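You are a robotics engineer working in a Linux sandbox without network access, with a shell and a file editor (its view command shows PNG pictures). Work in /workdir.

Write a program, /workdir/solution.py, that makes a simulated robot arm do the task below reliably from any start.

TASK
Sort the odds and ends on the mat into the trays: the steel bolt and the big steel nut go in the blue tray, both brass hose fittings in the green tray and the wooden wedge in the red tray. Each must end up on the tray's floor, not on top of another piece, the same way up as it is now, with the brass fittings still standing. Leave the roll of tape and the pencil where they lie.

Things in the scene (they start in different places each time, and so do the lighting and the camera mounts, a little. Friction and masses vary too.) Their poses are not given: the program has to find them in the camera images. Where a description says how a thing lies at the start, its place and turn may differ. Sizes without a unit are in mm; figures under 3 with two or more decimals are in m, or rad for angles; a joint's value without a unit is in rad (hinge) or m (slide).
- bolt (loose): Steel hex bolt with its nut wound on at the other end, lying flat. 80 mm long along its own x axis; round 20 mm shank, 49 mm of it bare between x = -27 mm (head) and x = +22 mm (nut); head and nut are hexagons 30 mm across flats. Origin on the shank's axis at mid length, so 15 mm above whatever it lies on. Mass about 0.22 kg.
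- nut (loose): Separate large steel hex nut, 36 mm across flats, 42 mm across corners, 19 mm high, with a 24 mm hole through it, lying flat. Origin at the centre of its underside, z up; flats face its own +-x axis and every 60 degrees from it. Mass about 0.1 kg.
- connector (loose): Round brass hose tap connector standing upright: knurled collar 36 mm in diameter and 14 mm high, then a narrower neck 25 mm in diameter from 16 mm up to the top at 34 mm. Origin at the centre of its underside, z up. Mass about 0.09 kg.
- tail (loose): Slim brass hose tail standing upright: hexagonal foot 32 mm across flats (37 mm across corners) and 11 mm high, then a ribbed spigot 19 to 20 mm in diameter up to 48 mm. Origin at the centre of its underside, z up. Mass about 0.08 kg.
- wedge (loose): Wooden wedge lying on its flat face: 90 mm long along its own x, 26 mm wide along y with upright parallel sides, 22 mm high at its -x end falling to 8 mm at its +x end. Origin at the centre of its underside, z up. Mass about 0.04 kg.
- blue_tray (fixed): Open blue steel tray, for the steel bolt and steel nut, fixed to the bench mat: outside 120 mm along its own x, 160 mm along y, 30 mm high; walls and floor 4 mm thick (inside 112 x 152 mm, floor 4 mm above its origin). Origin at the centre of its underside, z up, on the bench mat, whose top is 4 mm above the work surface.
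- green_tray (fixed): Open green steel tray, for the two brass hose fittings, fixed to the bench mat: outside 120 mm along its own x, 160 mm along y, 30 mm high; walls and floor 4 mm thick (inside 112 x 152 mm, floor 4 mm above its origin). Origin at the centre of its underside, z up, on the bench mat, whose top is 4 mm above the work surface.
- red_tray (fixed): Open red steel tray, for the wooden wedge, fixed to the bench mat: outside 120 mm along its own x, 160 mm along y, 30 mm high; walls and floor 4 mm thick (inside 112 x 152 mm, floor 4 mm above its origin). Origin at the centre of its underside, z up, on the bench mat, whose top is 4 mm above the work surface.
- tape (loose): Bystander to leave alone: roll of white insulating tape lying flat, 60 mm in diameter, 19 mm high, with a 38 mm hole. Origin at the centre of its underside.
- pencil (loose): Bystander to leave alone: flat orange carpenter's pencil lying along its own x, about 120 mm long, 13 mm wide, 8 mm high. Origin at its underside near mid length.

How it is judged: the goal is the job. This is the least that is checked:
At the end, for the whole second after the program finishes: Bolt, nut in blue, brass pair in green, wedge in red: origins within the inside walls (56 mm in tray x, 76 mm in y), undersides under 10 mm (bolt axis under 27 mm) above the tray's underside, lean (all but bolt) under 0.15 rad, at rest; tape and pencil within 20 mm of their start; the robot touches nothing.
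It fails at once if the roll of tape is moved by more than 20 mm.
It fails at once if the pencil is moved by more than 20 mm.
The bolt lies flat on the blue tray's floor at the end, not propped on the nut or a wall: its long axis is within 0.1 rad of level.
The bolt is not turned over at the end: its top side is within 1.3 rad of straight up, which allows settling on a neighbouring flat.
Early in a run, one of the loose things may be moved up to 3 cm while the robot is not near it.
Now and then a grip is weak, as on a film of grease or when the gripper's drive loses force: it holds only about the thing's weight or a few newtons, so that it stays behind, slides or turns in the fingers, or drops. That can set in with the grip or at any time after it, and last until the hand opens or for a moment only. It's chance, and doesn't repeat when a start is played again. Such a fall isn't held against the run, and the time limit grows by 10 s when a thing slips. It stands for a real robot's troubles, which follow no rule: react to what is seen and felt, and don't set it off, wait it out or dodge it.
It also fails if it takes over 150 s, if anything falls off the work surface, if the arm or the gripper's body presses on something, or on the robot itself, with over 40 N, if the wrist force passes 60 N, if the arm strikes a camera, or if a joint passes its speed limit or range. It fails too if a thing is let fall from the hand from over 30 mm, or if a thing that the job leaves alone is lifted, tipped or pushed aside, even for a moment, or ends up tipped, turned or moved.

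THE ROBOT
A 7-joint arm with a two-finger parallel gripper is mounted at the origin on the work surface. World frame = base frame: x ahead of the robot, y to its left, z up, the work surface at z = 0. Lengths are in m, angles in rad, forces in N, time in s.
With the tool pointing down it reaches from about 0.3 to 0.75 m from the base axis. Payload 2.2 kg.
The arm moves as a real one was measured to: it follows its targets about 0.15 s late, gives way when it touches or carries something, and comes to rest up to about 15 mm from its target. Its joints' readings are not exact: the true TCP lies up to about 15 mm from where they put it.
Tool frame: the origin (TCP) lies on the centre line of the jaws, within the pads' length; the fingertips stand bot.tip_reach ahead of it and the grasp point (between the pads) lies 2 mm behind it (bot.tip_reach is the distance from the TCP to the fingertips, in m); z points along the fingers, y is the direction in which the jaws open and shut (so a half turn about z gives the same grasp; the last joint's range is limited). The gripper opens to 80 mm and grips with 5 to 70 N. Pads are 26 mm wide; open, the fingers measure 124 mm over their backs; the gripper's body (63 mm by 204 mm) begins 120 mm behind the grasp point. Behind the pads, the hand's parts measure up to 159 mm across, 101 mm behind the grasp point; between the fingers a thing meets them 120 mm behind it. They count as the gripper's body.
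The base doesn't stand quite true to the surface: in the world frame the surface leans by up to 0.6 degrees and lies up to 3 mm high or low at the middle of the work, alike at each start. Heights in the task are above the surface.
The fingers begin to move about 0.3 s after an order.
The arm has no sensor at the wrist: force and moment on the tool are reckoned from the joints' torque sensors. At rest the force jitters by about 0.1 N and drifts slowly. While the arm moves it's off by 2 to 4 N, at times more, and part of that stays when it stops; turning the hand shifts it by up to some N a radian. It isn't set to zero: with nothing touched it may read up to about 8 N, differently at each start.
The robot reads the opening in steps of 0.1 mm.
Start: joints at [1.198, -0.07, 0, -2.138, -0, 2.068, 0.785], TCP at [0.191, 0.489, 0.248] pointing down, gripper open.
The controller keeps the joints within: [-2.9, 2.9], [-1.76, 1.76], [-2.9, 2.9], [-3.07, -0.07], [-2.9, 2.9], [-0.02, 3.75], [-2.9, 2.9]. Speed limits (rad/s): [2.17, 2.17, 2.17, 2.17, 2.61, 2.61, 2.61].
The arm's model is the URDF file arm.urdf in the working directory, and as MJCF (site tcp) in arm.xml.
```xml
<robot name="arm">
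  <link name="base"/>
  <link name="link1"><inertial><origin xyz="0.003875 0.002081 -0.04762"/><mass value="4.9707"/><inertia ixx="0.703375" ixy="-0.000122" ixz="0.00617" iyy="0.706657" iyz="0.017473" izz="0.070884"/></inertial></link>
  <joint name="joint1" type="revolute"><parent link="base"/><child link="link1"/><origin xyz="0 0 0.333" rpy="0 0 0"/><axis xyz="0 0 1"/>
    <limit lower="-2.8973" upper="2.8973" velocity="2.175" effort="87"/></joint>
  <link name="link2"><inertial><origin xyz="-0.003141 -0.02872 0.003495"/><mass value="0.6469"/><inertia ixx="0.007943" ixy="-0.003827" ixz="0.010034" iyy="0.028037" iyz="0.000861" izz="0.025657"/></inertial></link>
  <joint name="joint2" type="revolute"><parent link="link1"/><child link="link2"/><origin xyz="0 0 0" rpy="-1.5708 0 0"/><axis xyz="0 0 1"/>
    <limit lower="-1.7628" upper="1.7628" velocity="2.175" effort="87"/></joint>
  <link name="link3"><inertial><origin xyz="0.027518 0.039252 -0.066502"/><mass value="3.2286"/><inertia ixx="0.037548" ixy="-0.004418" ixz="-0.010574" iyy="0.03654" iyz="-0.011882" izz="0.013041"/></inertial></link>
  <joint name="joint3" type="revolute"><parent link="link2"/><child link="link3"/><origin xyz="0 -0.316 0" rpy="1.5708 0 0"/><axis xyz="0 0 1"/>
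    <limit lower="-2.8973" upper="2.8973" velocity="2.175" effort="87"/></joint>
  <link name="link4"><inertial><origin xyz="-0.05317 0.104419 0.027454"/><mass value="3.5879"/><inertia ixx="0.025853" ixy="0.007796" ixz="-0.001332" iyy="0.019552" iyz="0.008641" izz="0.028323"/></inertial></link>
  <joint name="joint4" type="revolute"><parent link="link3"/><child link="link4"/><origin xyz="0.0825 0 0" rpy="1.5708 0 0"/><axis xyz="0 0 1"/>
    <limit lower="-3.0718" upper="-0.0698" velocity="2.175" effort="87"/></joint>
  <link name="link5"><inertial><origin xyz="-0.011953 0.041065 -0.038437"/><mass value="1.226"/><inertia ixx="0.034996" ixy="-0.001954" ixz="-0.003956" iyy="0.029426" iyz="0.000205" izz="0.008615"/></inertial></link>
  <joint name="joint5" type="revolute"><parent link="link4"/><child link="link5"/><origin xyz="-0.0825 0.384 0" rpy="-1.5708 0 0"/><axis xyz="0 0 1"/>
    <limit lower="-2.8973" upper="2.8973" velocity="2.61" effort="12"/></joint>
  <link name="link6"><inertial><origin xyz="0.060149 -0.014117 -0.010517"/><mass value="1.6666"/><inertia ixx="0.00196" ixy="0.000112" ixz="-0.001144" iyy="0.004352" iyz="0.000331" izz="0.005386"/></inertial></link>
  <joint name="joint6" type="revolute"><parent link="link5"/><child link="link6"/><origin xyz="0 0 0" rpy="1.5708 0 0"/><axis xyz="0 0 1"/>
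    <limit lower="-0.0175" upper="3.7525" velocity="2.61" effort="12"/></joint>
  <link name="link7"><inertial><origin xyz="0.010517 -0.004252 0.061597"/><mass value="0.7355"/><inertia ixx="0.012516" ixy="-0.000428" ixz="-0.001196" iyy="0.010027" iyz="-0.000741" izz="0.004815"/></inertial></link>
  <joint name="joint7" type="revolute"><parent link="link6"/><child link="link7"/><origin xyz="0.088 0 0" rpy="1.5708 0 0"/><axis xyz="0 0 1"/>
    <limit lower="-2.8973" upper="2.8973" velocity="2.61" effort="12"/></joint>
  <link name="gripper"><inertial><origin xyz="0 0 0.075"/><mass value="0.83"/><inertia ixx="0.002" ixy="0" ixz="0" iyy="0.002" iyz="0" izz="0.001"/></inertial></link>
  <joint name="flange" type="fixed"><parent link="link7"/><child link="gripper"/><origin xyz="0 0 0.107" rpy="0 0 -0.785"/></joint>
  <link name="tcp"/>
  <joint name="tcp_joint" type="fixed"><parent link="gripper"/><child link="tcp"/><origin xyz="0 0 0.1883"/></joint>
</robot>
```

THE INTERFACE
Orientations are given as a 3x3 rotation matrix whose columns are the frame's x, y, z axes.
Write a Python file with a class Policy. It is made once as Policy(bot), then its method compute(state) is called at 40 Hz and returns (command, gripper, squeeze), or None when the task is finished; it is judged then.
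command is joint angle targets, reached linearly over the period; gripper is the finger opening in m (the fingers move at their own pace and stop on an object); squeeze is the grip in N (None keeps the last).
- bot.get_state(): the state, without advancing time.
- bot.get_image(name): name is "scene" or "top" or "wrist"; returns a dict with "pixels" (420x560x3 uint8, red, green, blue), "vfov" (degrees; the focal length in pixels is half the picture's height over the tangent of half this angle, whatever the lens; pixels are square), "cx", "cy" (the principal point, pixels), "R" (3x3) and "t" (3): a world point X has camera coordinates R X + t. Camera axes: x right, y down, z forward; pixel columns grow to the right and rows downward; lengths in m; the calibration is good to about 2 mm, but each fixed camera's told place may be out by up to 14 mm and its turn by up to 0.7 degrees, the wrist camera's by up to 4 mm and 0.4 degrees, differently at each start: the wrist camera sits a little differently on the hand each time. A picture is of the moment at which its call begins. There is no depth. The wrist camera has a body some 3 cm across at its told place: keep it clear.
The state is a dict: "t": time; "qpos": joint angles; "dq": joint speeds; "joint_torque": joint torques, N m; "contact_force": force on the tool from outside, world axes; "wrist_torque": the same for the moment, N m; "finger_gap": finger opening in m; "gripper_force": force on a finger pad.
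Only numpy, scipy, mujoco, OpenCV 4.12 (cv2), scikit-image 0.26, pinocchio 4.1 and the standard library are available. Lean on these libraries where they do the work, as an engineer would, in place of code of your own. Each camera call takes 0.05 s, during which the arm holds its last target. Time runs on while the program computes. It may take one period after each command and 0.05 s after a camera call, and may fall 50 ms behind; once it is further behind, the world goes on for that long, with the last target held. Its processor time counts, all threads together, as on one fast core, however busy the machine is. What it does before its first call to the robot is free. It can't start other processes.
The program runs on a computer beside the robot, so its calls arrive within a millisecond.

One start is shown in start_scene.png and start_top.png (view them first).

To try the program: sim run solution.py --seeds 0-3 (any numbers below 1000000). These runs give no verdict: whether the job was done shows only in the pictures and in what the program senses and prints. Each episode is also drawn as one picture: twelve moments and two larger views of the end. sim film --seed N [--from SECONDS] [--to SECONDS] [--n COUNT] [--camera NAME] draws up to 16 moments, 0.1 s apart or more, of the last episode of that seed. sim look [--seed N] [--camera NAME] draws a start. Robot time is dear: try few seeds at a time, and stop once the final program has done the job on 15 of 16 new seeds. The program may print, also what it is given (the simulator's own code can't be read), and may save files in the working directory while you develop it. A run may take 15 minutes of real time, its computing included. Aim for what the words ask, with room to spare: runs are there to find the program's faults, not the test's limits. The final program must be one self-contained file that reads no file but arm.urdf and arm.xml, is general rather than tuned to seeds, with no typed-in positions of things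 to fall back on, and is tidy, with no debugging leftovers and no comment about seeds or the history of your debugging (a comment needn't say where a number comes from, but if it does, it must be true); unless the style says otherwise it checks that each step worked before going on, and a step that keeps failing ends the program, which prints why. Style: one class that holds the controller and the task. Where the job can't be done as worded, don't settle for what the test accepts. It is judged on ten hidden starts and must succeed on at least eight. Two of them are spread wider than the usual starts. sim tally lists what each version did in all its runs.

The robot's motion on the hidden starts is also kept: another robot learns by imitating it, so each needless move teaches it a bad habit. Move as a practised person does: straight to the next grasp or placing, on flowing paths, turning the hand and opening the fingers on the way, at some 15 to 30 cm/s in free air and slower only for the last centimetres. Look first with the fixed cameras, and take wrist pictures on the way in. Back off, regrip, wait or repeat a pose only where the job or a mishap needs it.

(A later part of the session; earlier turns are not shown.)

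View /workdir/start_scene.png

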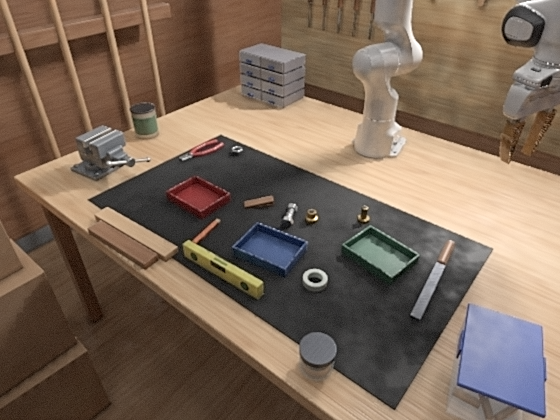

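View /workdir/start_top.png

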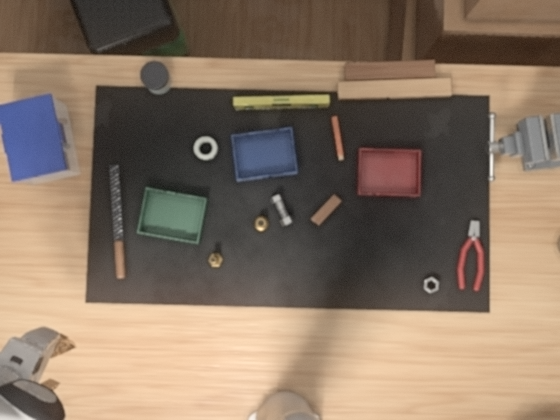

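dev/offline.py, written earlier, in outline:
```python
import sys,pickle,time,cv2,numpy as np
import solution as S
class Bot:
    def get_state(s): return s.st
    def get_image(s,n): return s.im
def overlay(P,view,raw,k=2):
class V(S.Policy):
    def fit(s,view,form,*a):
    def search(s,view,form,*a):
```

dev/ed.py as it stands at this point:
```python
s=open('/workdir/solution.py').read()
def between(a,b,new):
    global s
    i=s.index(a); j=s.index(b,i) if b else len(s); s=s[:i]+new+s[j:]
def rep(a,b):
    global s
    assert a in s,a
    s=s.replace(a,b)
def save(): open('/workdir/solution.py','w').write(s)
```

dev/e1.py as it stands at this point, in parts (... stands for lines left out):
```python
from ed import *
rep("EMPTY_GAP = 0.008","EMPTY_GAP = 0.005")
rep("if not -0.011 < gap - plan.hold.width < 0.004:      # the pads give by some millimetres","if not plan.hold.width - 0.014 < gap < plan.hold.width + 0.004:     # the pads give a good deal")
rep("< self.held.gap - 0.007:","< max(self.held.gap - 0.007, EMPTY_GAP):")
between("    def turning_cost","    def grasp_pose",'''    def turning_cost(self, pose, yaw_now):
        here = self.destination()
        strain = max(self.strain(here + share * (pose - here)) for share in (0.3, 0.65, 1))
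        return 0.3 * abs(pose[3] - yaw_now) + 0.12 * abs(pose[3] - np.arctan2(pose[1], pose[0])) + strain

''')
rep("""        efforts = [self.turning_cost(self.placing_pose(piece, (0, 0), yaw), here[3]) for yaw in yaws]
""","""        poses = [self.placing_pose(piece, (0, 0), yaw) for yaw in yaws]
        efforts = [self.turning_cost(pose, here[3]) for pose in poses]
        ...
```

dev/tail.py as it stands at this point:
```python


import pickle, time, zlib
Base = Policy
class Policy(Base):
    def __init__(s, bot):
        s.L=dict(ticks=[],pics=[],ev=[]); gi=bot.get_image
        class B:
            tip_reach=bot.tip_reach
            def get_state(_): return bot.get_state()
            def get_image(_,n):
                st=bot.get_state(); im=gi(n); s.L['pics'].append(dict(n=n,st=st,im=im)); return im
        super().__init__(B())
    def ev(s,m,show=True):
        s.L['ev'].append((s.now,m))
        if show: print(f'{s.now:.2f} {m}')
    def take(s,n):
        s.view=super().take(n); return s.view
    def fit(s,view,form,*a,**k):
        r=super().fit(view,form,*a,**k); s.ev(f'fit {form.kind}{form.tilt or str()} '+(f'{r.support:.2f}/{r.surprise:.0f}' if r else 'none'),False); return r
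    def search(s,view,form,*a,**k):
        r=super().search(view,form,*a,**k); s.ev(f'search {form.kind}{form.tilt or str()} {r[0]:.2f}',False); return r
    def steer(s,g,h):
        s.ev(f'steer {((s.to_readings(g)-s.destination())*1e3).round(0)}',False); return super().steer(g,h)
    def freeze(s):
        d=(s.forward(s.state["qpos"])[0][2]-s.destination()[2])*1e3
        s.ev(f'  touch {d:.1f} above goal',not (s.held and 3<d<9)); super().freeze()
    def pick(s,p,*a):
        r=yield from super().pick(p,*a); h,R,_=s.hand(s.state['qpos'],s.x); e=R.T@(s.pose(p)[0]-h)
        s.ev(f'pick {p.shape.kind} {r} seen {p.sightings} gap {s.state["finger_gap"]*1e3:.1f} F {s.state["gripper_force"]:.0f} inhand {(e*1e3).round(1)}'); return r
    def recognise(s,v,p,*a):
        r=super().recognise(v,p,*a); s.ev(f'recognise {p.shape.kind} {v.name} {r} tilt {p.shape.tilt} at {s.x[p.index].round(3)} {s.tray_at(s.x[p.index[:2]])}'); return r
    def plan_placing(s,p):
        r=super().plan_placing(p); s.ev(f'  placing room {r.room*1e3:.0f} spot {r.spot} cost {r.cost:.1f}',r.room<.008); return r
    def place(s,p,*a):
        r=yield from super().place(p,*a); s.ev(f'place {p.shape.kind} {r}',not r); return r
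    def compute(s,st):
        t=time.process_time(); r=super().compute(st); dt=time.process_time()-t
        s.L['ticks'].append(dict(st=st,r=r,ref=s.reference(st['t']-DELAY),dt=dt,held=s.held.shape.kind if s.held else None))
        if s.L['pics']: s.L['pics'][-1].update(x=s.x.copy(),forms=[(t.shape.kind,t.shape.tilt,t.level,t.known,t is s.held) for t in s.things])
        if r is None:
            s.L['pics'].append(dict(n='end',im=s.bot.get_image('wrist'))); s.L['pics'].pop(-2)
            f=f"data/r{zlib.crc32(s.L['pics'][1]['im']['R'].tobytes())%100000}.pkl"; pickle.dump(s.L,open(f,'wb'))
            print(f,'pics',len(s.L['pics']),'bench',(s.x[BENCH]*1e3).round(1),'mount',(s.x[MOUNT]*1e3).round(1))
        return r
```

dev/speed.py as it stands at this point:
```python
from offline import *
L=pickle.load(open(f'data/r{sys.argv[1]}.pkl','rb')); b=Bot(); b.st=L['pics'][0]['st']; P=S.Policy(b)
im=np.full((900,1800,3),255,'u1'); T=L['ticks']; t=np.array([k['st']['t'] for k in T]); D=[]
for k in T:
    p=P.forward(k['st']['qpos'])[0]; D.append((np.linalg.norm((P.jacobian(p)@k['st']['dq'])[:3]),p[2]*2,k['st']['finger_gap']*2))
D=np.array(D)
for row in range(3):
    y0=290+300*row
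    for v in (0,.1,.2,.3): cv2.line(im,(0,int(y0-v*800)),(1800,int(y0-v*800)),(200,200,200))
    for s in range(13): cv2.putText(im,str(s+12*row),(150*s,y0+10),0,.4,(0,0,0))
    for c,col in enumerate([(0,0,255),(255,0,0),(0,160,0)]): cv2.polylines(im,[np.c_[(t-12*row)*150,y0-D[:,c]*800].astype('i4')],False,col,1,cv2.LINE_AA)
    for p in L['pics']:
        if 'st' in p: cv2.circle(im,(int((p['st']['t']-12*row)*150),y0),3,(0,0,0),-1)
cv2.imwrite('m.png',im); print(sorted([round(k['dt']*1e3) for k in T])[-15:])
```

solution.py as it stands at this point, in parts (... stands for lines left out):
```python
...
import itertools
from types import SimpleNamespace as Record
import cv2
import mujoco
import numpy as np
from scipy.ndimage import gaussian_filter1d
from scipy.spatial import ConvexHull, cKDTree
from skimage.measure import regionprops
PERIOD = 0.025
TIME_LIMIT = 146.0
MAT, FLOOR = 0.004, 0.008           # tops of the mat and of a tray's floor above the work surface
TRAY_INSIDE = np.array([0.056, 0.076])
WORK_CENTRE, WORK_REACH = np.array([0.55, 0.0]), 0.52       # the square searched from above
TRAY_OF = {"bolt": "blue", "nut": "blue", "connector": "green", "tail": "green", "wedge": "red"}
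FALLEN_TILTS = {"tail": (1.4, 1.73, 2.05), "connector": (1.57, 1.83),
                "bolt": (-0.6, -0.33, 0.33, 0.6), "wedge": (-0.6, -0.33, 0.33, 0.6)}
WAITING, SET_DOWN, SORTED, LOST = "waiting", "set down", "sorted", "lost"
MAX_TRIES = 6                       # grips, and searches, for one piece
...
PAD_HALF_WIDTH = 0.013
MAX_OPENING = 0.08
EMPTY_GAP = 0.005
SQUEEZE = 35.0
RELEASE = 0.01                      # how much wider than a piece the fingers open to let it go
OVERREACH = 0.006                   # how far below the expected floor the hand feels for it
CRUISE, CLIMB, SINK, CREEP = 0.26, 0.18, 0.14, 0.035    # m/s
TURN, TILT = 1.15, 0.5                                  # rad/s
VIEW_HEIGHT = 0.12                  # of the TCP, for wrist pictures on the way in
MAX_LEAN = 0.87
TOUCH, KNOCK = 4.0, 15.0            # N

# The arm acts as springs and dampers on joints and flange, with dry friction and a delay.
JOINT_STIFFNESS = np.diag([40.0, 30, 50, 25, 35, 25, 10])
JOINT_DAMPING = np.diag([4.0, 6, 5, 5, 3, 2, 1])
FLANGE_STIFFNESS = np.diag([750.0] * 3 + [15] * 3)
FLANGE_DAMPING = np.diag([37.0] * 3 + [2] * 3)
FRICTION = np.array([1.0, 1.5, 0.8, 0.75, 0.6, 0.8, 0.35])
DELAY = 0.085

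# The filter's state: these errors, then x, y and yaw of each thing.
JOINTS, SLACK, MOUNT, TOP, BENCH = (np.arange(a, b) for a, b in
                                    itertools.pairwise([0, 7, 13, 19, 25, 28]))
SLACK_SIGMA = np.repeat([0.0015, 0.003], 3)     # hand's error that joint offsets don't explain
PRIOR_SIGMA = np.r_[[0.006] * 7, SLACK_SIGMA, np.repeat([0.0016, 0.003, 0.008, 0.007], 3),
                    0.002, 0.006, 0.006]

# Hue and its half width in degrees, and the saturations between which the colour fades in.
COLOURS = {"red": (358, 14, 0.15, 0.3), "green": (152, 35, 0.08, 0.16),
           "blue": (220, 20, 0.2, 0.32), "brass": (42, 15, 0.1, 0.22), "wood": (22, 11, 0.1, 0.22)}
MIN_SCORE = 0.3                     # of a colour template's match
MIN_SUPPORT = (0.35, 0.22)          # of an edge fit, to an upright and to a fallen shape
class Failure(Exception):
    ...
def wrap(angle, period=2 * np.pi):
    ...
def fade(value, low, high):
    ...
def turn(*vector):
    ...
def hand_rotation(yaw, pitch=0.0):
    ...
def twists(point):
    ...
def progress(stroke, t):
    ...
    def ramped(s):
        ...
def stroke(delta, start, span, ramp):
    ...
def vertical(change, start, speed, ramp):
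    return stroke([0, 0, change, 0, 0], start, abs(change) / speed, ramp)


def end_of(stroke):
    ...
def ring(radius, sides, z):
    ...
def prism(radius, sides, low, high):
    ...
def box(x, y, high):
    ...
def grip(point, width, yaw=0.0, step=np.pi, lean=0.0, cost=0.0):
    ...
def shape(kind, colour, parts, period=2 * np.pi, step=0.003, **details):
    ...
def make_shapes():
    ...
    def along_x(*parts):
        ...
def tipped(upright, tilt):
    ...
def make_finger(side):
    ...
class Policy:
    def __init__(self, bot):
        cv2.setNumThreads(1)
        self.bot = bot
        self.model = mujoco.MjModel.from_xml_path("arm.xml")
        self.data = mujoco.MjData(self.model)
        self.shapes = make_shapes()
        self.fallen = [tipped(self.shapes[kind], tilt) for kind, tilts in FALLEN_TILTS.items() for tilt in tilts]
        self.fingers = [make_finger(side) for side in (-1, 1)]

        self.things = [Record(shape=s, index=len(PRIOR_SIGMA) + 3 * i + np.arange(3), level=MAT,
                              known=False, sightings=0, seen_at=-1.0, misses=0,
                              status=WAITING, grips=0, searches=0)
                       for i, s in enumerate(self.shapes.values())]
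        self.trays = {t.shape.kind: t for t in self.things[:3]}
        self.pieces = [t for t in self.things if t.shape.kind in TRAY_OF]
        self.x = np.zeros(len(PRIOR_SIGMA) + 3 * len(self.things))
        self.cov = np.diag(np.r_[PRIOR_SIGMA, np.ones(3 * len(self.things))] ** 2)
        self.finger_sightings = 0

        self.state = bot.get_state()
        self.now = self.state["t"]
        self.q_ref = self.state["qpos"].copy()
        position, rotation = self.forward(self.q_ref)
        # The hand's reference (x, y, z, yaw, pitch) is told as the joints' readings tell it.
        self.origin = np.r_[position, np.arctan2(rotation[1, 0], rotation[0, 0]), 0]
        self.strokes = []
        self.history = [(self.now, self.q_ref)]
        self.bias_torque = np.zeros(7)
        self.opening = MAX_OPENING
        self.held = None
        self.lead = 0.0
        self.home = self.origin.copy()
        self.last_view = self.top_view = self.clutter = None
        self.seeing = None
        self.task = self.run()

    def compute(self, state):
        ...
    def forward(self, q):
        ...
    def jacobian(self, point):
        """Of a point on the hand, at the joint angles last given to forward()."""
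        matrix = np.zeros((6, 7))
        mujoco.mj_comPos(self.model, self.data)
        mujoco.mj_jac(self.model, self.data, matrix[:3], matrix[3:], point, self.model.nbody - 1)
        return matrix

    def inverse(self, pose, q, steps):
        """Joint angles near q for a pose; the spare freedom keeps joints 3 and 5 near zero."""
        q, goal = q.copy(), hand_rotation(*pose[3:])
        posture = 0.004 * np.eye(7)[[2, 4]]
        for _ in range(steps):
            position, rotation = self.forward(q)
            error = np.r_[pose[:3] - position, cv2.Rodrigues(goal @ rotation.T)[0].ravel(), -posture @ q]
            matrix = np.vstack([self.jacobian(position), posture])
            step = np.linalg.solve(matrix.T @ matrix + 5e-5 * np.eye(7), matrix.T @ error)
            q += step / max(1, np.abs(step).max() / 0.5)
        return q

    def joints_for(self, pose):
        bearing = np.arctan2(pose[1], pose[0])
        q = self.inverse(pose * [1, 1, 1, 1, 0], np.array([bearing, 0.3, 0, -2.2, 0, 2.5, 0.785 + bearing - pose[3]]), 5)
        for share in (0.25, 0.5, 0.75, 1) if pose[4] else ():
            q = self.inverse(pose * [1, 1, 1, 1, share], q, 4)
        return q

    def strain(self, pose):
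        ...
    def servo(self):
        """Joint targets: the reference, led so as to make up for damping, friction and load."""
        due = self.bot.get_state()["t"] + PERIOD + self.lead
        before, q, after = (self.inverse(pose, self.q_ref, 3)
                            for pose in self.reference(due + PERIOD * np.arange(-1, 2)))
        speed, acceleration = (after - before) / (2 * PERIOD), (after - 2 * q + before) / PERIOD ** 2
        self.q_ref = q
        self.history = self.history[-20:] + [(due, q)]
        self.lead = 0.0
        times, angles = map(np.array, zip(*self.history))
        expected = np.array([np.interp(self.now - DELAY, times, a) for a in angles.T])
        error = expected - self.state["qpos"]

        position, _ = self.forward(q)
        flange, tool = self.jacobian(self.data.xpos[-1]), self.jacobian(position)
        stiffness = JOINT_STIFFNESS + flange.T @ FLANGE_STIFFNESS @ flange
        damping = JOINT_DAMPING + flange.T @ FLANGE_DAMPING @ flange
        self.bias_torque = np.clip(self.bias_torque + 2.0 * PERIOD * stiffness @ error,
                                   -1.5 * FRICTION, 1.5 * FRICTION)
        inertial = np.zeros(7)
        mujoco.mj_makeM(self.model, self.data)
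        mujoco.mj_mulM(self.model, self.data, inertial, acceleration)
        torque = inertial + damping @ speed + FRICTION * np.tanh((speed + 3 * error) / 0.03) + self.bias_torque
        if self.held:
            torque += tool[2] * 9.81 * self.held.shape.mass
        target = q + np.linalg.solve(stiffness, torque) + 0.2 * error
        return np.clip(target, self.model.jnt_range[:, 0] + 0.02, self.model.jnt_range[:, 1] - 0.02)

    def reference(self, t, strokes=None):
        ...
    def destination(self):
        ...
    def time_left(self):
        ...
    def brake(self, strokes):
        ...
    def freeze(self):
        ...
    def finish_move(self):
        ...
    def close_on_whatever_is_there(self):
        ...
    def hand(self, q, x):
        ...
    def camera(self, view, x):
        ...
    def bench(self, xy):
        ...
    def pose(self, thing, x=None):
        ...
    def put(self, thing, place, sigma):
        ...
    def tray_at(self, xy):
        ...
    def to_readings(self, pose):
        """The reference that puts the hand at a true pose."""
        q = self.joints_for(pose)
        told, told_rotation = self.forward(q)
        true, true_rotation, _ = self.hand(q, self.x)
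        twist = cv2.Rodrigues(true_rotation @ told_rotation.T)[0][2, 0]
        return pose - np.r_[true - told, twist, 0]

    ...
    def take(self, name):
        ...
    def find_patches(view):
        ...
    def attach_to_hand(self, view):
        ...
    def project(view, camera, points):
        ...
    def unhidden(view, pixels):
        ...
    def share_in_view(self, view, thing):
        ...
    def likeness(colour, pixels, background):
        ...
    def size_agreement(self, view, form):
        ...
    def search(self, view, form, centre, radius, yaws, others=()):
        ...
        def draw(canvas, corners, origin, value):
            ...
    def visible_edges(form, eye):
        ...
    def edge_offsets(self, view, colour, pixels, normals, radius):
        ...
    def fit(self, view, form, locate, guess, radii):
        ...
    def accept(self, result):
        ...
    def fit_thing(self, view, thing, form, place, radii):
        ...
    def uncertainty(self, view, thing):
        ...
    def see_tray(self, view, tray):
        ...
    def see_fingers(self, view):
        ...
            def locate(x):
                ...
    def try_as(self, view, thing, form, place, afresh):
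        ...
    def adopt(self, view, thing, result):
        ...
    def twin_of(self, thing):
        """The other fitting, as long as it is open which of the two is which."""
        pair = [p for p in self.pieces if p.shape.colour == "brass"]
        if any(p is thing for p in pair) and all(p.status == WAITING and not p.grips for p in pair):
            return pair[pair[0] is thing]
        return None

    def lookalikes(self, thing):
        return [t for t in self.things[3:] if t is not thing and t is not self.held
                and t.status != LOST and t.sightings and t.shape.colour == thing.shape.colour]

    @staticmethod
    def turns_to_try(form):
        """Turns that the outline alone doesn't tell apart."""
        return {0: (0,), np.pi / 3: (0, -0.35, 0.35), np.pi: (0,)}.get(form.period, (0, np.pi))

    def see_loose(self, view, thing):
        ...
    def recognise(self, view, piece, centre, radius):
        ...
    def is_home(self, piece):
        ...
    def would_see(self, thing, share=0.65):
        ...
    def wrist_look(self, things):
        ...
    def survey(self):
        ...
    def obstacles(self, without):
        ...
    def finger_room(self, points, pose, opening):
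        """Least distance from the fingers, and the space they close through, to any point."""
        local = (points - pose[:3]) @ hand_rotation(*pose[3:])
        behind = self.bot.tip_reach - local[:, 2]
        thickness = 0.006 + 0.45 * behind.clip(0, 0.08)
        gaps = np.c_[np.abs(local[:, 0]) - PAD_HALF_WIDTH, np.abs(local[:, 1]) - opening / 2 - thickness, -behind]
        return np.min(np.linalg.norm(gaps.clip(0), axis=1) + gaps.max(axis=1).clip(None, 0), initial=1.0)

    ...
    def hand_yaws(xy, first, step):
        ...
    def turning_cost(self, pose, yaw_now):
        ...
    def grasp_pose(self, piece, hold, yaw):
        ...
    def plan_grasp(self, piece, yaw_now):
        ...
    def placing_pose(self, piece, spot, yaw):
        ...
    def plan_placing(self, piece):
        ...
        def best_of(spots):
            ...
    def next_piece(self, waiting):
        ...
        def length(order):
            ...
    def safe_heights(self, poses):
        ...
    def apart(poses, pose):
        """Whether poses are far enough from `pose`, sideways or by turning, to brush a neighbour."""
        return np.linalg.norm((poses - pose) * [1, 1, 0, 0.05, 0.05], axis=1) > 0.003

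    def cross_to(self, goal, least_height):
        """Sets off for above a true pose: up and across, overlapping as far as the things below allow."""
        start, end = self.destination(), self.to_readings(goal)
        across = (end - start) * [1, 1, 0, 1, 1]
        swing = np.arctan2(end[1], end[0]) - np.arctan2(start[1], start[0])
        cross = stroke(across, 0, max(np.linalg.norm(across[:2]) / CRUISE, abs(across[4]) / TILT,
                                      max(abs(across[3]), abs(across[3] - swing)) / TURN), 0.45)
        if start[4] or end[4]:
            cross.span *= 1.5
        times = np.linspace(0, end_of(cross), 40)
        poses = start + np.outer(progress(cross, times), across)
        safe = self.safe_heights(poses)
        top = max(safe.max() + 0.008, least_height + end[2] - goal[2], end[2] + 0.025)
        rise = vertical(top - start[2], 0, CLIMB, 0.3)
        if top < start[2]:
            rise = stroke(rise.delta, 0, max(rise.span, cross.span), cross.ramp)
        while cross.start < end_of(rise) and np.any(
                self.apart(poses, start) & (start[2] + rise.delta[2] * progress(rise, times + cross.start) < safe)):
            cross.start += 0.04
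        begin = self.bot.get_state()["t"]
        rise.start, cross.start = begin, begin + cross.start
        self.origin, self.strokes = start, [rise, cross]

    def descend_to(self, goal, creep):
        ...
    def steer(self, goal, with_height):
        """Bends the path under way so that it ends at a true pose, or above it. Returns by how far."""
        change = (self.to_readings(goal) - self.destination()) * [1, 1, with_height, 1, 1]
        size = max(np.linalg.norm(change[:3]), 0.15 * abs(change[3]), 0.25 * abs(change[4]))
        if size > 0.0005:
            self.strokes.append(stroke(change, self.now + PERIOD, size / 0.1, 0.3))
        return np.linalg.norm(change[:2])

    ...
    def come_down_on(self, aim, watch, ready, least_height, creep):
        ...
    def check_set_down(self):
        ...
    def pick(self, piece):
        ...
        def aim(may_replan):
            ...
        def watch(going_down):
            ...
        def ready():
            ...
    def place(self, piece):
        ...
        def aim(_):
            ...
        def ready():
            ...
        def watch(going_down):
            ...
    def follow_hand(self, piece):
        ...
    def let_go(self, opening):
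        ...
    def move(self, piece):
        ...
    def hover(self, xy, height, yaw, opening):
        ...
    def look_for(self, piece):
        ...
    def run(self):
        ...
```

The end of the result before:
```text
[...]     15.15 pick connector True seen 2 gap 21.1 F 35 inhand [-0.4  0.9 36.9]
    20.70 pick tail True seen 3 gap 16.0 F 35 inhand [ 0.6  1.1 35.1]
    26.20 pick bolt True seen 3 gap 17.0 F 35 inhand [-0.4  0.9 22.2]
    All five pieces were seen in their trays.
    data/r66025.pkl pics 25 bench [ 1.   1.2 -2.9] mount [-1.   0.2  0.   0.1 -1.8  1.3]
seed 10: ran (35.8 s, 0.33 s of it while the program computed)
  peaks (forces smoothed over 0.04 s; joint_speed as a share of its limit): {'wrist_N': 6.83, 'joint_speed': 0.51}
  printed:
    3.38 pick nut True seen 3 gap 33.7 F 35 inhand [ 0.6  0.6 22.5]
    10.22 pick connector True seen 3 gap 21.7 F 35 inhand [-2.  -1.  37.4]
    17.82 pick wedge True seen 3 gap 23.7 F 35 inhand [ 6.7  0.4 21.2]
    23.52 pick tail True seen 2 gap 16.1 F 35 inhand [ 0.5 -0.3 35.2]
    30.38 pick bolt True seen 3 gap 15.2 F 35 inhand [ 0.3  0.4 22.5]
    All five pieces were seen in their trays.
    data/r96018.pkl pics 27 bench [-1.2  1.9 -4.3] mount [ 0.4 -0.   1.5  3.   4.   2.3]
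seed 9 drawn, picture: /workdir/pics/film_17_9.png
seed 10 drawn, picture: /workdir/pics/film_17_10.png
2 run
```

```bash
cd /workdir; sim film --seed 6 --from 50 --to 66 --n 16 --camera scene; cat > dev/ikpath.py <<'E'
from offline import *
log,pics=pickle.load(open('data/p1.pkl','rb')); b=Bot(); b.st=pics[0][2]; P=S.Policy(b); rng=np.random.default_rng(0); np.set_printoptions(precision=2)
def rp(): r=rng.uniform(.35,.72); a=rng.uniform(-.7,.7); return np.array([r*np.cos(a),r*np.sin(a)])
def track(a,e,q):
    ac=e-a; sw=np.arctan2(e[1],e[0])-np.arctan2(a[1],a[0])
    st=S.stroke(ac,0,1.5*max(np.linalg.norm(ac[:2])/S.CRUISE,abs(ac[4])/S.TILT,max(abs(ac[3]),abs(ac[3]-sw))/S.TURN),.45); Q=[];V=0;A=0
    for t in np.arange(0,S.end_of(st),.025):
        q0,q,q1=(P.inverse(a+ac*S.progress(st,t+k*.025),q,3) for k in (-1,0,1)); Q.append(q); A=max(A,abs(q0+q1-2*q).max()/.025**2)
    Q=np.array(Q); lim=P.model.jnt_range
    return q,abs(np.diff(Q,axis=0)).max()/.025,A,np.minimum(Q-lim[:,0],lim[:,1]-Q).min()
n=0;bad=0;inf=0
for i in range(150):
    x=rp(); a=np.r_[x,.12,np.arctan2(x[1],x[0])+rng.uniform(-1.3,1.3),0]; P.origin=a; P.strokes=[]; P.q_ref=q=P.joints_for(a)
    x=rp(); d=rng.uniform(0,6.3); c=[np.r_[x,.05,y,-.785*np.sign(np.cos(y-d))] for y in P.hand_yaws(x,d,np.pi)]
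    e=min(c,key=lambda p:P.turning_cost(p,a[3]))
    if P.turning_cost(e,a[3])>50: inf+=1; continue
    q,*r1=track(a,e,q); P.origin=e; P.q_ref=q; x=rp()
    f=min([np.r_[x,.06,y,-e[4]*1.1] for y in P.hand_yaws(x,0,np.pi/8)],key=lambda p:P.turning_cost(p,e[3])); c2=P.turning_cost(f,e[3])
    q,*r2=track(e,f,q); g=np.r_[rp(),.12,0,0]; q,*r3=track(f,g,q); R=np.array([r1,r2,r3]); n+=1
    if R[:,0].max()>1.6 or R[:,2].min()<.1 or R[:,1].max()>15: bad+=1; print(R.ravel(),e,f,round(c2,1))
print(n,bad,inf)
E
python dev/ikpath.py
```

```text
picture: /workdir/pics/part_0_6.png
[0.6  1.99 0.72 1.73 2.28 0.45 3.07 5.82 0.53] [ 0.32  0.15  0.05 -0.53 -0.79] [0.55 0.18 0.06 1.57 0.86] 1.3
[0.55 1.47 0.71 2.55 1.53 0.58 4.83 3.74 0.52] [ 0.34  0.11  0.05  1.11 -0.79] [0.67 0.04 0.06 0.79 0.86] 0.4
[0.39 1.29 0.92 1.56 1.95 0.35 6.95 6.98 0.05] [ 0.47 -0.07  0.05 -0.67 -0.79] [0.43 0.07 0.06 1.57 0.86] 1.3
[3.09 7.9  0.44 0.88 1.64 0.5  0.58 2.09 0.6 ] [ 0.54 -0.16  0.05  1.09  0.79] [ 0.35  0.25  0.06  1.18 -0.86] 0.4
[ 0.7   2.56  0.39  1.59  1.47  0.36 10.2  17.33  0.31] [ 0.65 -0.02  0.05  1.46 -0.79] [0.54 0.36 0.06 1.18 0.86] 0.3
[0.89 3.47 0.78 4.02 3.72 0.41 6.93 4.99 0.41] [ 0.45  0.31  0.05  0.42 -0.79] [ 0.54 -0.38  0.06  0.    0.86] 0.4
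[0.72 2.45 1.1  0.96 1.71 0.27 1.99 2.6  0.43] [ 0.38  0.23  0.05  1.42 -0.79] [ 0.38 -0.12  0.06  1.57  0.86] 0.6
[ 1.62  8.23 -0.18  3.34  3.21 -0.18  0.65  2.02  0.58] [0.45 0.22 0.05 0.81 0.79] [ 0.69 -0.13  0.06  1.18 -0.86] 0.5
[0.69 1.32 0.55 2.06 3.17 0.25 1.13 3.41 0.68] [ 0.4  -0.27  0.05 -2.17 -0.79] [0.43 0.13 0.06 1.96 0.86] 1.8
[0.84 3.16 0.82 1.52 2.42 0.43 2.94 5.32 0.27] [ 0.51 -0.23  0.05 -1.19 -0.79] [0.41 0.34 0.06 2.36 0.86] 1.6
[0.79 2.77 0.81 1.66 2.15 0.33 1.52 2.7  0.23] [ 0.56  0.12  0.05 -0.53 -0.79] [0.33 0.17 0.06 1.96 0.86] 1.4
[0.34 1.14 0.91 1.89 1.69 0.56 2.69 2.25 0.55] [ 0.44  0.26  0.05  0.55 -0.79] [0.56 0.24 0.06 1.18 0.86] 0.9
[0.51 1.74 1.02 0.93 2.12 0.51 2.39 3.96 0.32] [ 0.5   0.03  0.05  0.71 -0.79] [ 0.38 -0.32  0.06  0.79  0.86] 0.6
[2.64 7.05 0.38 0.62 1.19 0.5  0.55 1.78 0.64] [ 0.63  0.33  0.05 -0.47  0.79] [ 0.56  0.44  0.06 -0.79 -0.86] 0.5
[0.89 3.3  0.44 3.99 2.71 0.38 1.92 5.86 0.32] [ 0.45  0.28  0.05  0.54 -0.79] [ 0.59 -0.14  0.06  0.39  0.86] 0.4
[0.81 2.85 0.65 1.2  1.64 0.26 1.96 2.92 0.47] [ 0.42  0.01  0.05  0.15 -0.79] [0.35 0.21 0.06 1.96 0.86] 1.2
[10.96 16.72  0.22  2.01  1.27  0.41  0.55  2.01  0.51] [0.59 0.18 0.05 0.93 0.79] [ 0.48 -0.32  0.06  0.79 -0.86] 0.5
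[0.38 1.29 1.13 1.82 2.58 0.53 1.92 2.45 0.24] [ 0.46 -0.18  0.05 -1.57 -0.79] [0.56 0.18 0.06 1.57 0.86] 1.6
[0.87 2.98 0.81 1.44 1.61 0.57 4.28 4.32 0.48] [ 0.34  0.25  0.05  1.02 -0.79] [0.6  0.29 0.06 1.18 0.86] 0.4
[0.83 2.77 0.44 1.17 1.9  0.24 1.88 2.24 0.21] [ 0.34 -0.09  0.05 -0.04 -0.79] [0.4  0.2  0.06 2.36 0.86] 1.3
[ 3.19 11.07  0.39  1.83  1.48  0.62  0.48  1.6   0.78] [ 0.58 -0.07  0.05  0.73  0.79] [ 0.6   0.07  0.06  1.18 -0.86] 0.5
[ 0.27  0.9   0.79  0.98  1.69 -0.43  2.45  2.62 -0.43] [ 0.39  0.12  0.05 -0.97 -0.79] [ 0.59 -0.11  0.06 -0.79  0.86] 0.4
[1.27 4.51 0.8  2.24 2.04 0.75 1.34 4.49 0.52] [ 0.6   0.05  0.05  2.44 -0.79] [0.58 0.07 0.06 2.36 0.86] 0.5
[0.4  1.3  0.88 1.22 1.68 0.53 4.05 7.66 0.17] [ 0.49  0.05  0.05 -0.07 -0.79] [0.45 0.23 0.06 1.96 0.86] 1.2
[0.86 2.92 0.84 1.78 2.77 0.48 2.34 2.13 0.47] [ 0.48 -0.23  0.05 -0.16 -0.79] [0.55 0.41 0.06 0.   0.86] 0.3
[0.38 1.27 0.66 1.58 2.27 0.66 2.04 2.64 0.36] [ 0.69 -0.06  0.05 -1.41 -0.79] [ 0.48 -0.23  0.06  1.18  0.86] 1.3
[1.39 4.66 0.53 1.7  1.8  0.46 1.35 2.67 0.79] [ 0.48 -0.2   0.05  2.24 -0.79] [ 0.41 -0.13  0.06  2.36  0.86] 0.6
[0.74 2.66 0.99 1.63 2.09 0.55 2.37 4.03 0.3 ] [ 0.38 -0.21  0.05 -1.57 -0.79] [ 0.59 -0.06  0.06  1.18  0.86] 1.4
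[0.57 1.48 0.5  1.96 2.93 0.31 1.83 2.93 0.47] [ 0.48 -0.2   0.05 -1.52 -0.79] [ 0.37 -0.14  0.06  1.18  0.86] 1.4
[ 0.91  3.25  0.81  2.98  8.99 -0.91 19.43 26.   -1.94] [ 0.36  0.2   0.05 -0.68 -0.79] [ 0.29 -0.24  0.06 -0.79  0.86] 100.2
[0.93 3.21 0.94 1.7  1.83 0.24 4.27 2.7  0.25] [ 0.45  0.23  0.05  0.09 -0.79] [ 0.61 -0.09  0.06  0.39  0.86] 0.3
[1.75 3.32 0.47 1.08 1.9  0.59 1.1  4.3  0.26] [ 0.61 -0.2   0.05  0.42  0.79] [ 0.54 -0.24  0.06  0.39 -0.86] 0.3
[ 0.89  3.08  1.03  1.51  3.49  0.33  5.9  36.96  0.34] [ 0.42 -0.15  0.05 -1.42 -0.79] [0.56 0.29 0.06 1.18 0.86] 1.1
[0.54 1.93 0.92 1.61 1.98 0.37 3.47 7.23 0.26] [ 0.4   0.33  0.05  0.1  -0.79] [ 0.47 -0.11  0.06  1.18  0.86] 1.0
[0.81 2.92 0.43 1.64 1.91 0.56 1.77 2.3  0.41] [ 0.51 -0.23  0.05 -1.45 -0.79] [0.53 0.04 0.06 1.57 0.86] 1.5
[1.91 3.89 0.48 0.84 1.37 0.71 0.4  1.37 0.77] [ 0.67  0.03  0.05 -0.76  0.79] [ 0.59  0.18  0.06 -0.79 -0.86] 0.3
[0.34 1.15 0.83 1.77 2.36 0.3  2.58 4.52 0.39] [ 0.46  0.02  0.05 -0.91 -0.79] [ 0.42 -0.01  0.06  1.57  0.86] 1.4
[1.63 2.94 0.34 1.69 2.21 0.34 0.47 1.71 0.96] [ 0.46 -0.05  0.05  0.43  0.79] [ 0.48 -0.03  0.06  0.39 -0.86] 0.4
[0.84 3.33 0.62 7.54 1.66 0.52 2.34 4.36 0.39] [ 0.48 -0.31  0.05  1.53 -0.79] [0.58 0.3  0.06 1.18 0.86] 0.4
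[0.69 2.44 0.54 1.36 2.49 0.34 2.52 4.54 0.37] [ 0.5   0.11  0.05  0.08 -0.79] [ 0.39 -0.12  0.06  1.18  0.86] 1.0
[0.51 1.73 0.24 1.9  2.69 0.39 1.71 2.23 0.18] [ 0.51  0.07  0.05 -0.93 -0.79] [ 0.43 -0.15  0.06  1.18  0.86] 1.3
[0.47 1.61 0.3  1.25 1.47 0.28 2.39 4.35 0.36] [ 0.35 -0.23  0.05 -0.51 -0.79] [ 0.34 -0.22  0.06  0.79  0.86] 1.1
[2.08 1.91 0.4  1.25 1.48 0.4  0.34 1.17 0.85] [ 0.66 -0.08  0.05 -0.67  0.79] [ 0.34 -0.21  0.06 -0.79 -0.86] 0.2
[0.4  1.47 0.85 0.63 0.97 0.66 1.66 2.67 0.71] [ 0.53 -0.09  0.05  1.62 -0.79] [0.46 0.04 0.06 1.96 0.86] 0.6
[0.65 2.25 1.14 1.34 1.6  0.58 3.12 5.53 0.25] [ 0.41 -0.17  0.05 -0.94 -0.79] [ 0.5  -0.27  0.06  0.79  0.86] 1.1
[0.77 2.74 0.58 0.67 2.27 0.47 1.95 2.48 0.28] [ 0.49 -0.4   0.05  0.82 -0.79] [0.39 0.22 0.06 1.96 0.86] 1.0
[0.52 1.92 0.7  0.99 3.9  0.58 3.24 5.43 0.21] [ 0.57 -0.25  0.05  0.53 -0.79] [ 0.41 -0.    0.06  1.57  0.86] 0.9
[3.35 3.91 0.59 1.08 1.39 0.79 0.82 2.95 0.36] [0.61 0.16 0.05 1.18 0.79] [ 0.63 -0.09  0.06  1.18 -0.86] 0.4
[0.41 1.36 0.75 1.69 1.53 0.3  1.11 2.24 0.29] [ 0.56 -0.43  0.05  0.84 -0.79] [0.64 0.17 0.06 0.79 0.86] 0.3
[0.58 1.85 0.62 1.81 1.73 0.3  1.28 2.49 0.28] [ 0.53  0.36  0.05 -0.6  -0.79] [ 0.63 -0.16  0.06 -0.79  0.86] 0.3
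[0.63 2.15 1.08 1.46 1.64 0.29 2.35 2.34 0.14] [ 0.47  0.08  0.05 -0.39 -0.79] [0.37 0.02 0.06 1.96 0.86] 1.3
[0.88 3.01 0.48 0.76 1.11 0.37 1.89 2.32 0.64] [ 0.37 -0.27  0.05  1.49 -0.79] [0.48 0.28 0.06 1.96 0.86] 0.7
[1.81 2.15 0.74 0.71 1.25 0.9  0.41 1.45 0.63] [ 0.64 -0.16  0.05  0.78  0.79] [ 0.45 -0.31  0.06  0.39 -0.86] 0.4
[0.29 1.03 1.14 0.85 1.27 0.6  1.73 2.   0.68] [ 0.4  -0.13  0.05  0.27 -0.79] [ 0.56 -0.06  0.06  1.18  0.86] 0.9
[0.48 1.73 0.89 2.03 2.38 0.62 1.32 2.18 0.45] [ 0.62  0.18  0.05 -1.07 -0.79] [0.54 0.12 0.06 1.57 0.86] 1.4
[1.03 3.87 0.34 1.16 2.86 0.45 1.35 2.4  0.02] [ 0.52  0.05  0.05  0.17 -0.79] [0.35 0.27 0.06 2.36 0.86] 1.2
[0.88 3.12 0.31 0.78 1.18 0.25 1.89 2.43 0.12] [ 0.31 -0.22  0.05  1.4  -0.79] [ 0.34 -0.18  0.06  1.18  0.86] 0.7
[ 0.5   1.81  0.46  1.02  1.95 -0.42  1.43  1.72 -0.42] [ 0.4  -0.02  0.05 -1.37 -0.79] [ 0.6  -0.11  0.06 -0.79  0.86] 0.5
[ 8.84 64.59  0.32  1.17  1.6   0.53  0.25  0.89  1.08] [ 0.58  0.34  0.05 -0.14  0.79] [ 0.34  0.12  0.06  0.   -0.86] 0.3
118 59 32
```

```bash
cd /workdir; cat > dev/e1.py <<'E'
from ed import *
between("    def inverse(","    def joints_for",'''    def inverse(self, pose, q, steps):
        """Joint angles near q for (x, y, z, yaw, pitch). If angles for joints 3 and 5 follow, they
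        are kept firmly, which tames the wrist's singularity; else those joints stay near zero."""
        q, goal = q.copy(), hand_rotation(*pose[3:5])
        posture, firmness = (pose[5:], 0.5) if len(pose) > 5 else (np.zeros(2), 0.004)
        weights = np.repeat([5, 1, firmness], [3, 3, 2])
        for _ in range(steps):
            position, rotation = self.forward(q)
            error = np.r_[pose[:3] - position, cv2.Rodrigues(goal @ rotation.T)[0].ravel(), posture - q[POSTURE]]
            matrix = weights[:, None] * np.vstack([self.jacobian(position), np.eye(7)[POSTURE]])
            step = np.linalg.solve(matrix.T @ matrix + 5e-5 * np.eye(7), matrix.T @ (weights * error))
            q += step / max(1, np.abs(step).max() / 0.5)
        return q

''')
rep("DELAY = 0.085\n","DELAY = 0.085\nPOSTURE = [2, 4]                    # the joints that are at zero while the hand points down\nTARGET_SPEED = np.repeat([1.8, 2.2], [4, 3])            # rad/s\n")
rep("return stroke([0, 0, change, 0, 0], start","return stroke(change * np.eye(7)[2], start")
rep("(x, y, z, yaw, pitch) is told as the joints' readings tell it.","(x, y, z, yaw, pitch, joint 3, joint 5), as the readings tell it.")
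rep("np.arctan2(rotation[1, 0], rotation[0, 0]), 0]\n        self.strokes","np.arctan2(rotation[1, 0], rotation[0, 0]), 0, 0, 0]\n        self.strokes")
rep("return pose - np.r_[true - told, twist, 0]","pose = pose - np.r_[true - told, twist, 0]\n        return np.r_[pose, self.joints_for(pose)[POSTURE] if pose[4] else (0, 0)]")
rep("        here = self.destination()\n        strain","        here = self.destination()[:5]\n        strain")
rep("* [1, 1, 0, 0.05, 0.05], axis=1)","* [1, 1, 0, 0.05, 0.05, 0, 0], axis=1)")
rep("across = (end - start) * [1, 1, 0, 1, 1]","across = (end - start) * [1, 1, 0, 1, 1, 1, 1]")
between("        cross = stroke(across, 0","        times = np.linspace(0, end_of",'''        turning = max(abs(across[3]), abs(across[3] - swing)) / TURN + np.abs(across[4:]).max() / TILT
        cross = stroke(across, 0, max(np.linalg.norm(across[:2]) / CRUISE, turning), 0.45)
''')
rep("TURN, TILT = 1.15, 0.5 ","TURN, TILT = 1.15, 0.8 ")
rep("[1, 1, with_height, 1, 1]","[1, 1, with_height, 1, 1, 1, 1]")
rep("0.25 * abs(change[4]))","0.25 * np.abs(change[4:]).max())")
rep("""        return np.clip(target, self.model.jnt_range[:, 0] + 0.02, self.model.jnt_range[:, 1] - 0.02)""",
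"""        reach = TARGET_SPEED * min(due - self.history[-2][0], 3 * PERIOD)
        target = self.target + np.clip(target - self.target, -reach, reach)
        self.target = np.clip(target, self.model.jnt_range[:, 0] + 0.08, self.model.jnt_range[:, 1] - 0.08)
        return self.target""")
rep("self.q_ref = self.state[\"qpos\"].copy()","self.target = self.q_ref = self.state[\"qpos\"].copy()")
rep("reach = TARGET_SPEED * min(due - self.history[-2][0], 3 * PERIOD)","reach = TARGET_SPEED * np.clip(due - self.history[-2][0], PERIOD, 3 * PERIOD)")
rep("""    def lookalikes(self, thing):
        return [t for t in self.things[3:] if t is not thing and t is not self.held
                and t.status != LOST and t.sightings and t.shape.colour == thing.shape.colour]""",
"""    def lookalikes(self, thing):
        \"\"\"The things of the same colour whose places are known well enough to rule them out.\"\"\"
        return [t for t in self.things[3:] if t is not thing and t.known and t.status != LOST
                and t.shape.colour == thing.shape.colour and (t.sightings or thing.status == LOST)]""")
rep("hand_rotation(*pose[3:])","hand_rotation(*pose[3:5])")
save()
t=open('dev/ikpath.py').read()
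t=t.replace("    ac=e-a;","    a,e=P.to_readings(a),P.to_readings(e); ac=e-a;").replace("1.5*max(np.linalg.norm(ac[:2])/S.CRUISE,abs(ac[4])/S.TILT,max(abs(ac[3]),abs(ac[3]-sw))/S.TURN)","max(np.linalg.norm(ac[:2])/S.CRUISE,abs(ac[4:]).max()/S.TILT+max(abs(ac[3]),abs(ac[3]-sw))/S.TURN)")
t=t.replace("Q.append(q);","Q.append(q); p,R=P.forward(q); z=a+ac*S.progress(st,t); V=max(V,np.linalg.norm(cv2.Rodrigues(R@S.hand_rotation(*z[3:5]).T)[0]));").replace("lim[:,1]-Q).min()","lim[:,1]-Q).min(),V").replace("R[:,1].max()>15","R[:,1].max()>15 or R[:,3].max()>.3")
open('dev/ikpath.py','w').write(t)
t=open('dev/tail.py').read()
t=t.replace("dict(n=n,st=st,im=im)","dict(n=n,st=st,im=im)").replace("            f=f\"data","""            for p in s.L['pics']: p['im']=dict(p['im'],pixels=cv2.imencode('.png',p['im']['pixels'])[1])
            s.L['pics']=s.L['pics'][:70]
            f=f\"data""")
open('dev/tail.py','w').write(t)
t=open('dev/show.py').read()
t=t.replace("b=Bot();","for p in L['pics']:\n    if p['im']['pixels'].ndim<3: p['im']['pixels']=cv2.imdecode(p['im']['pixels'],1)\nb=Bot();")
open('dev/show.py','w').write(t)
E
python dev/e1.py; python dev/ikpath.py; python dev/speed.py 96018
```

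View /workdir/m.png

View /workdir/pics/part_0_6.png

```text
[0.56 1.86 0.92 0.01 1.12 1.86 0.34 0.16 1.74 2.58 0.08 0.15] [ 0.47 -0.07  0.05 -0.67 -0.79] [0.43 0.07 0.06 1.57 0.86] 1.3
[1.14 4.49 0.82 0.03 0.88 2.13 0.42 0.14 1.67 2.46 0.27 0.18] [ 0.51 -0.23  0.05 -1.19 -0.79] [0.41 0.34 0.06 2.36 0.86] 1.6
[0.5  1.77 1.02 0.02 1.15 3.49 0.51 0.09 1.93 3.22 0.3  0.18] [ 0.5   0.03  0.05  0.71 -0.79] [ 0.38 -0.32  0.06  0.79  0.86] 0.6
[0.65 2.16 0.88 0.01 1.02 2.18 0.52 0.12 1.75 2.65 0.18 0.17] [ 0.49  0.05  0.05 -0.07 -0.79] [0.45 0.23 0.06 1.96 0.86] 1.2
[0.63 2.11 0.54 0.19 2.15 3.53 0.42 0.29 1.16 2.76 0.78 0.11] [ 0.48 -0.2   0.05  2.24 -0.79] [ 0.41 -0.13  0.06  2.36  0.86] 0.6
[ 0.78  2.65  0.81  0.05  1.58  4.88 -0.85  0.1   1.74  5.55 -0.85  0.01] [ 0.36  0.2   0.05 -0.68 -0.79] [ 0.29 -0.24  0.06 -0.79  0.86] 100.2
[0.73 2.72 0.92 0.02 1.2  2.49 0.36 0.16 1.72 2.37 0.27 0.17] [ 0.4   0.33  0.05  0.1  -0.79] [ 0.47 -0.11  0.06  1.18  0.86] 1.0
[1.71 7.53 0.28 0.08 1.51 6.45 0.59 0.07 0.57 1.94 0.83 0.  ] [ 0.63 -0.    0.05  2.17  0.79] [ 0.34  0.08  0.06  1.18 -0.86] 0.6
[0.46 1.59 0.83 0.01 1.19 1.96 0.3  0.17 1.66 2.46 0.38 0.16] [ 0.46  0.02  0.05 -0.91 -0.79] [ 0.42 -0.01  0.06  1.57  0.86] 1.4
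[0.74 2.11 0.34 0.08 2.23 3.77 0.34 0.28 0.77 2.92 0.96 0.02] [ 0.46 -0.05  0.05  0.43  0.79] [ 0.48 -0.03  0.06  0.39 -0.86] 0.4
[1.17 4.34 0.54 0.01 1.23 3.48 0.34 0.13 1.66 2.48 0.39 0.15] [ 0.5   0.11  0.05  0.08 -0.79] [ 0.39 -0.12  0.06  1.18  0.86] 1.0
[1.03 3.59 0.3  0.   1.23 2.27 0.27 0.13 1.69 4.3  0.41 0.15] [ 0.35 -0.23  0.05 -0.51 -0.79] [ 0.34 -0.22  0.06  0.79  0.86] 1.1
[0.62 2.13 1.14 0.02 1.15 1.96 0.55 0.16 1.67 2.51 0.26 0.17] [ 0.41 -0.17  0.05 -0.94 -0.79] [ 0.5  -0.27  0.06  0.79  0.86] 1.1
[0.86 3.43 0.7  0.01 1.4  5.89 0.6  0.06 1.77 2.52 0.22 0.16] [ 0.57 -0.25  0.05  0.53 -0.79] [ 0.41 -0.    0.06  1.57  0.86] 0.9
[0.71 2.38 1.08 0.04 1.16 1.91 0.3  0.12 1.62 2.7  0.16 0.15] [ 0.47  0.08  0.05 -0.39 -0.79] [0.37 0.02 0.06 1.96 0.86] 1.3
[1.28 4.95 0.34 0.02 0.97 3.5  0.45 0.1  0.99 2.28 0.04 0.11] [ 0.52  0.05  0.05  0.17 -0.79] [0.35 0.27 0.06 2.36 0.86] 1.2
[0.84 2.85 0.55 0.08 1.69 7.26 0.27 0.11 1.09 4.27 0.7  0.09] [ 0.36  0.17  0.05  2.09 -0.79] [ 0.45 -0.32  0.06  1.96  0.86] 0.7
118 17 32
[12, 13, 13, 13, 13, 14, 14, 15, 16, 16, 17, 17, 19, 24, 330]
```

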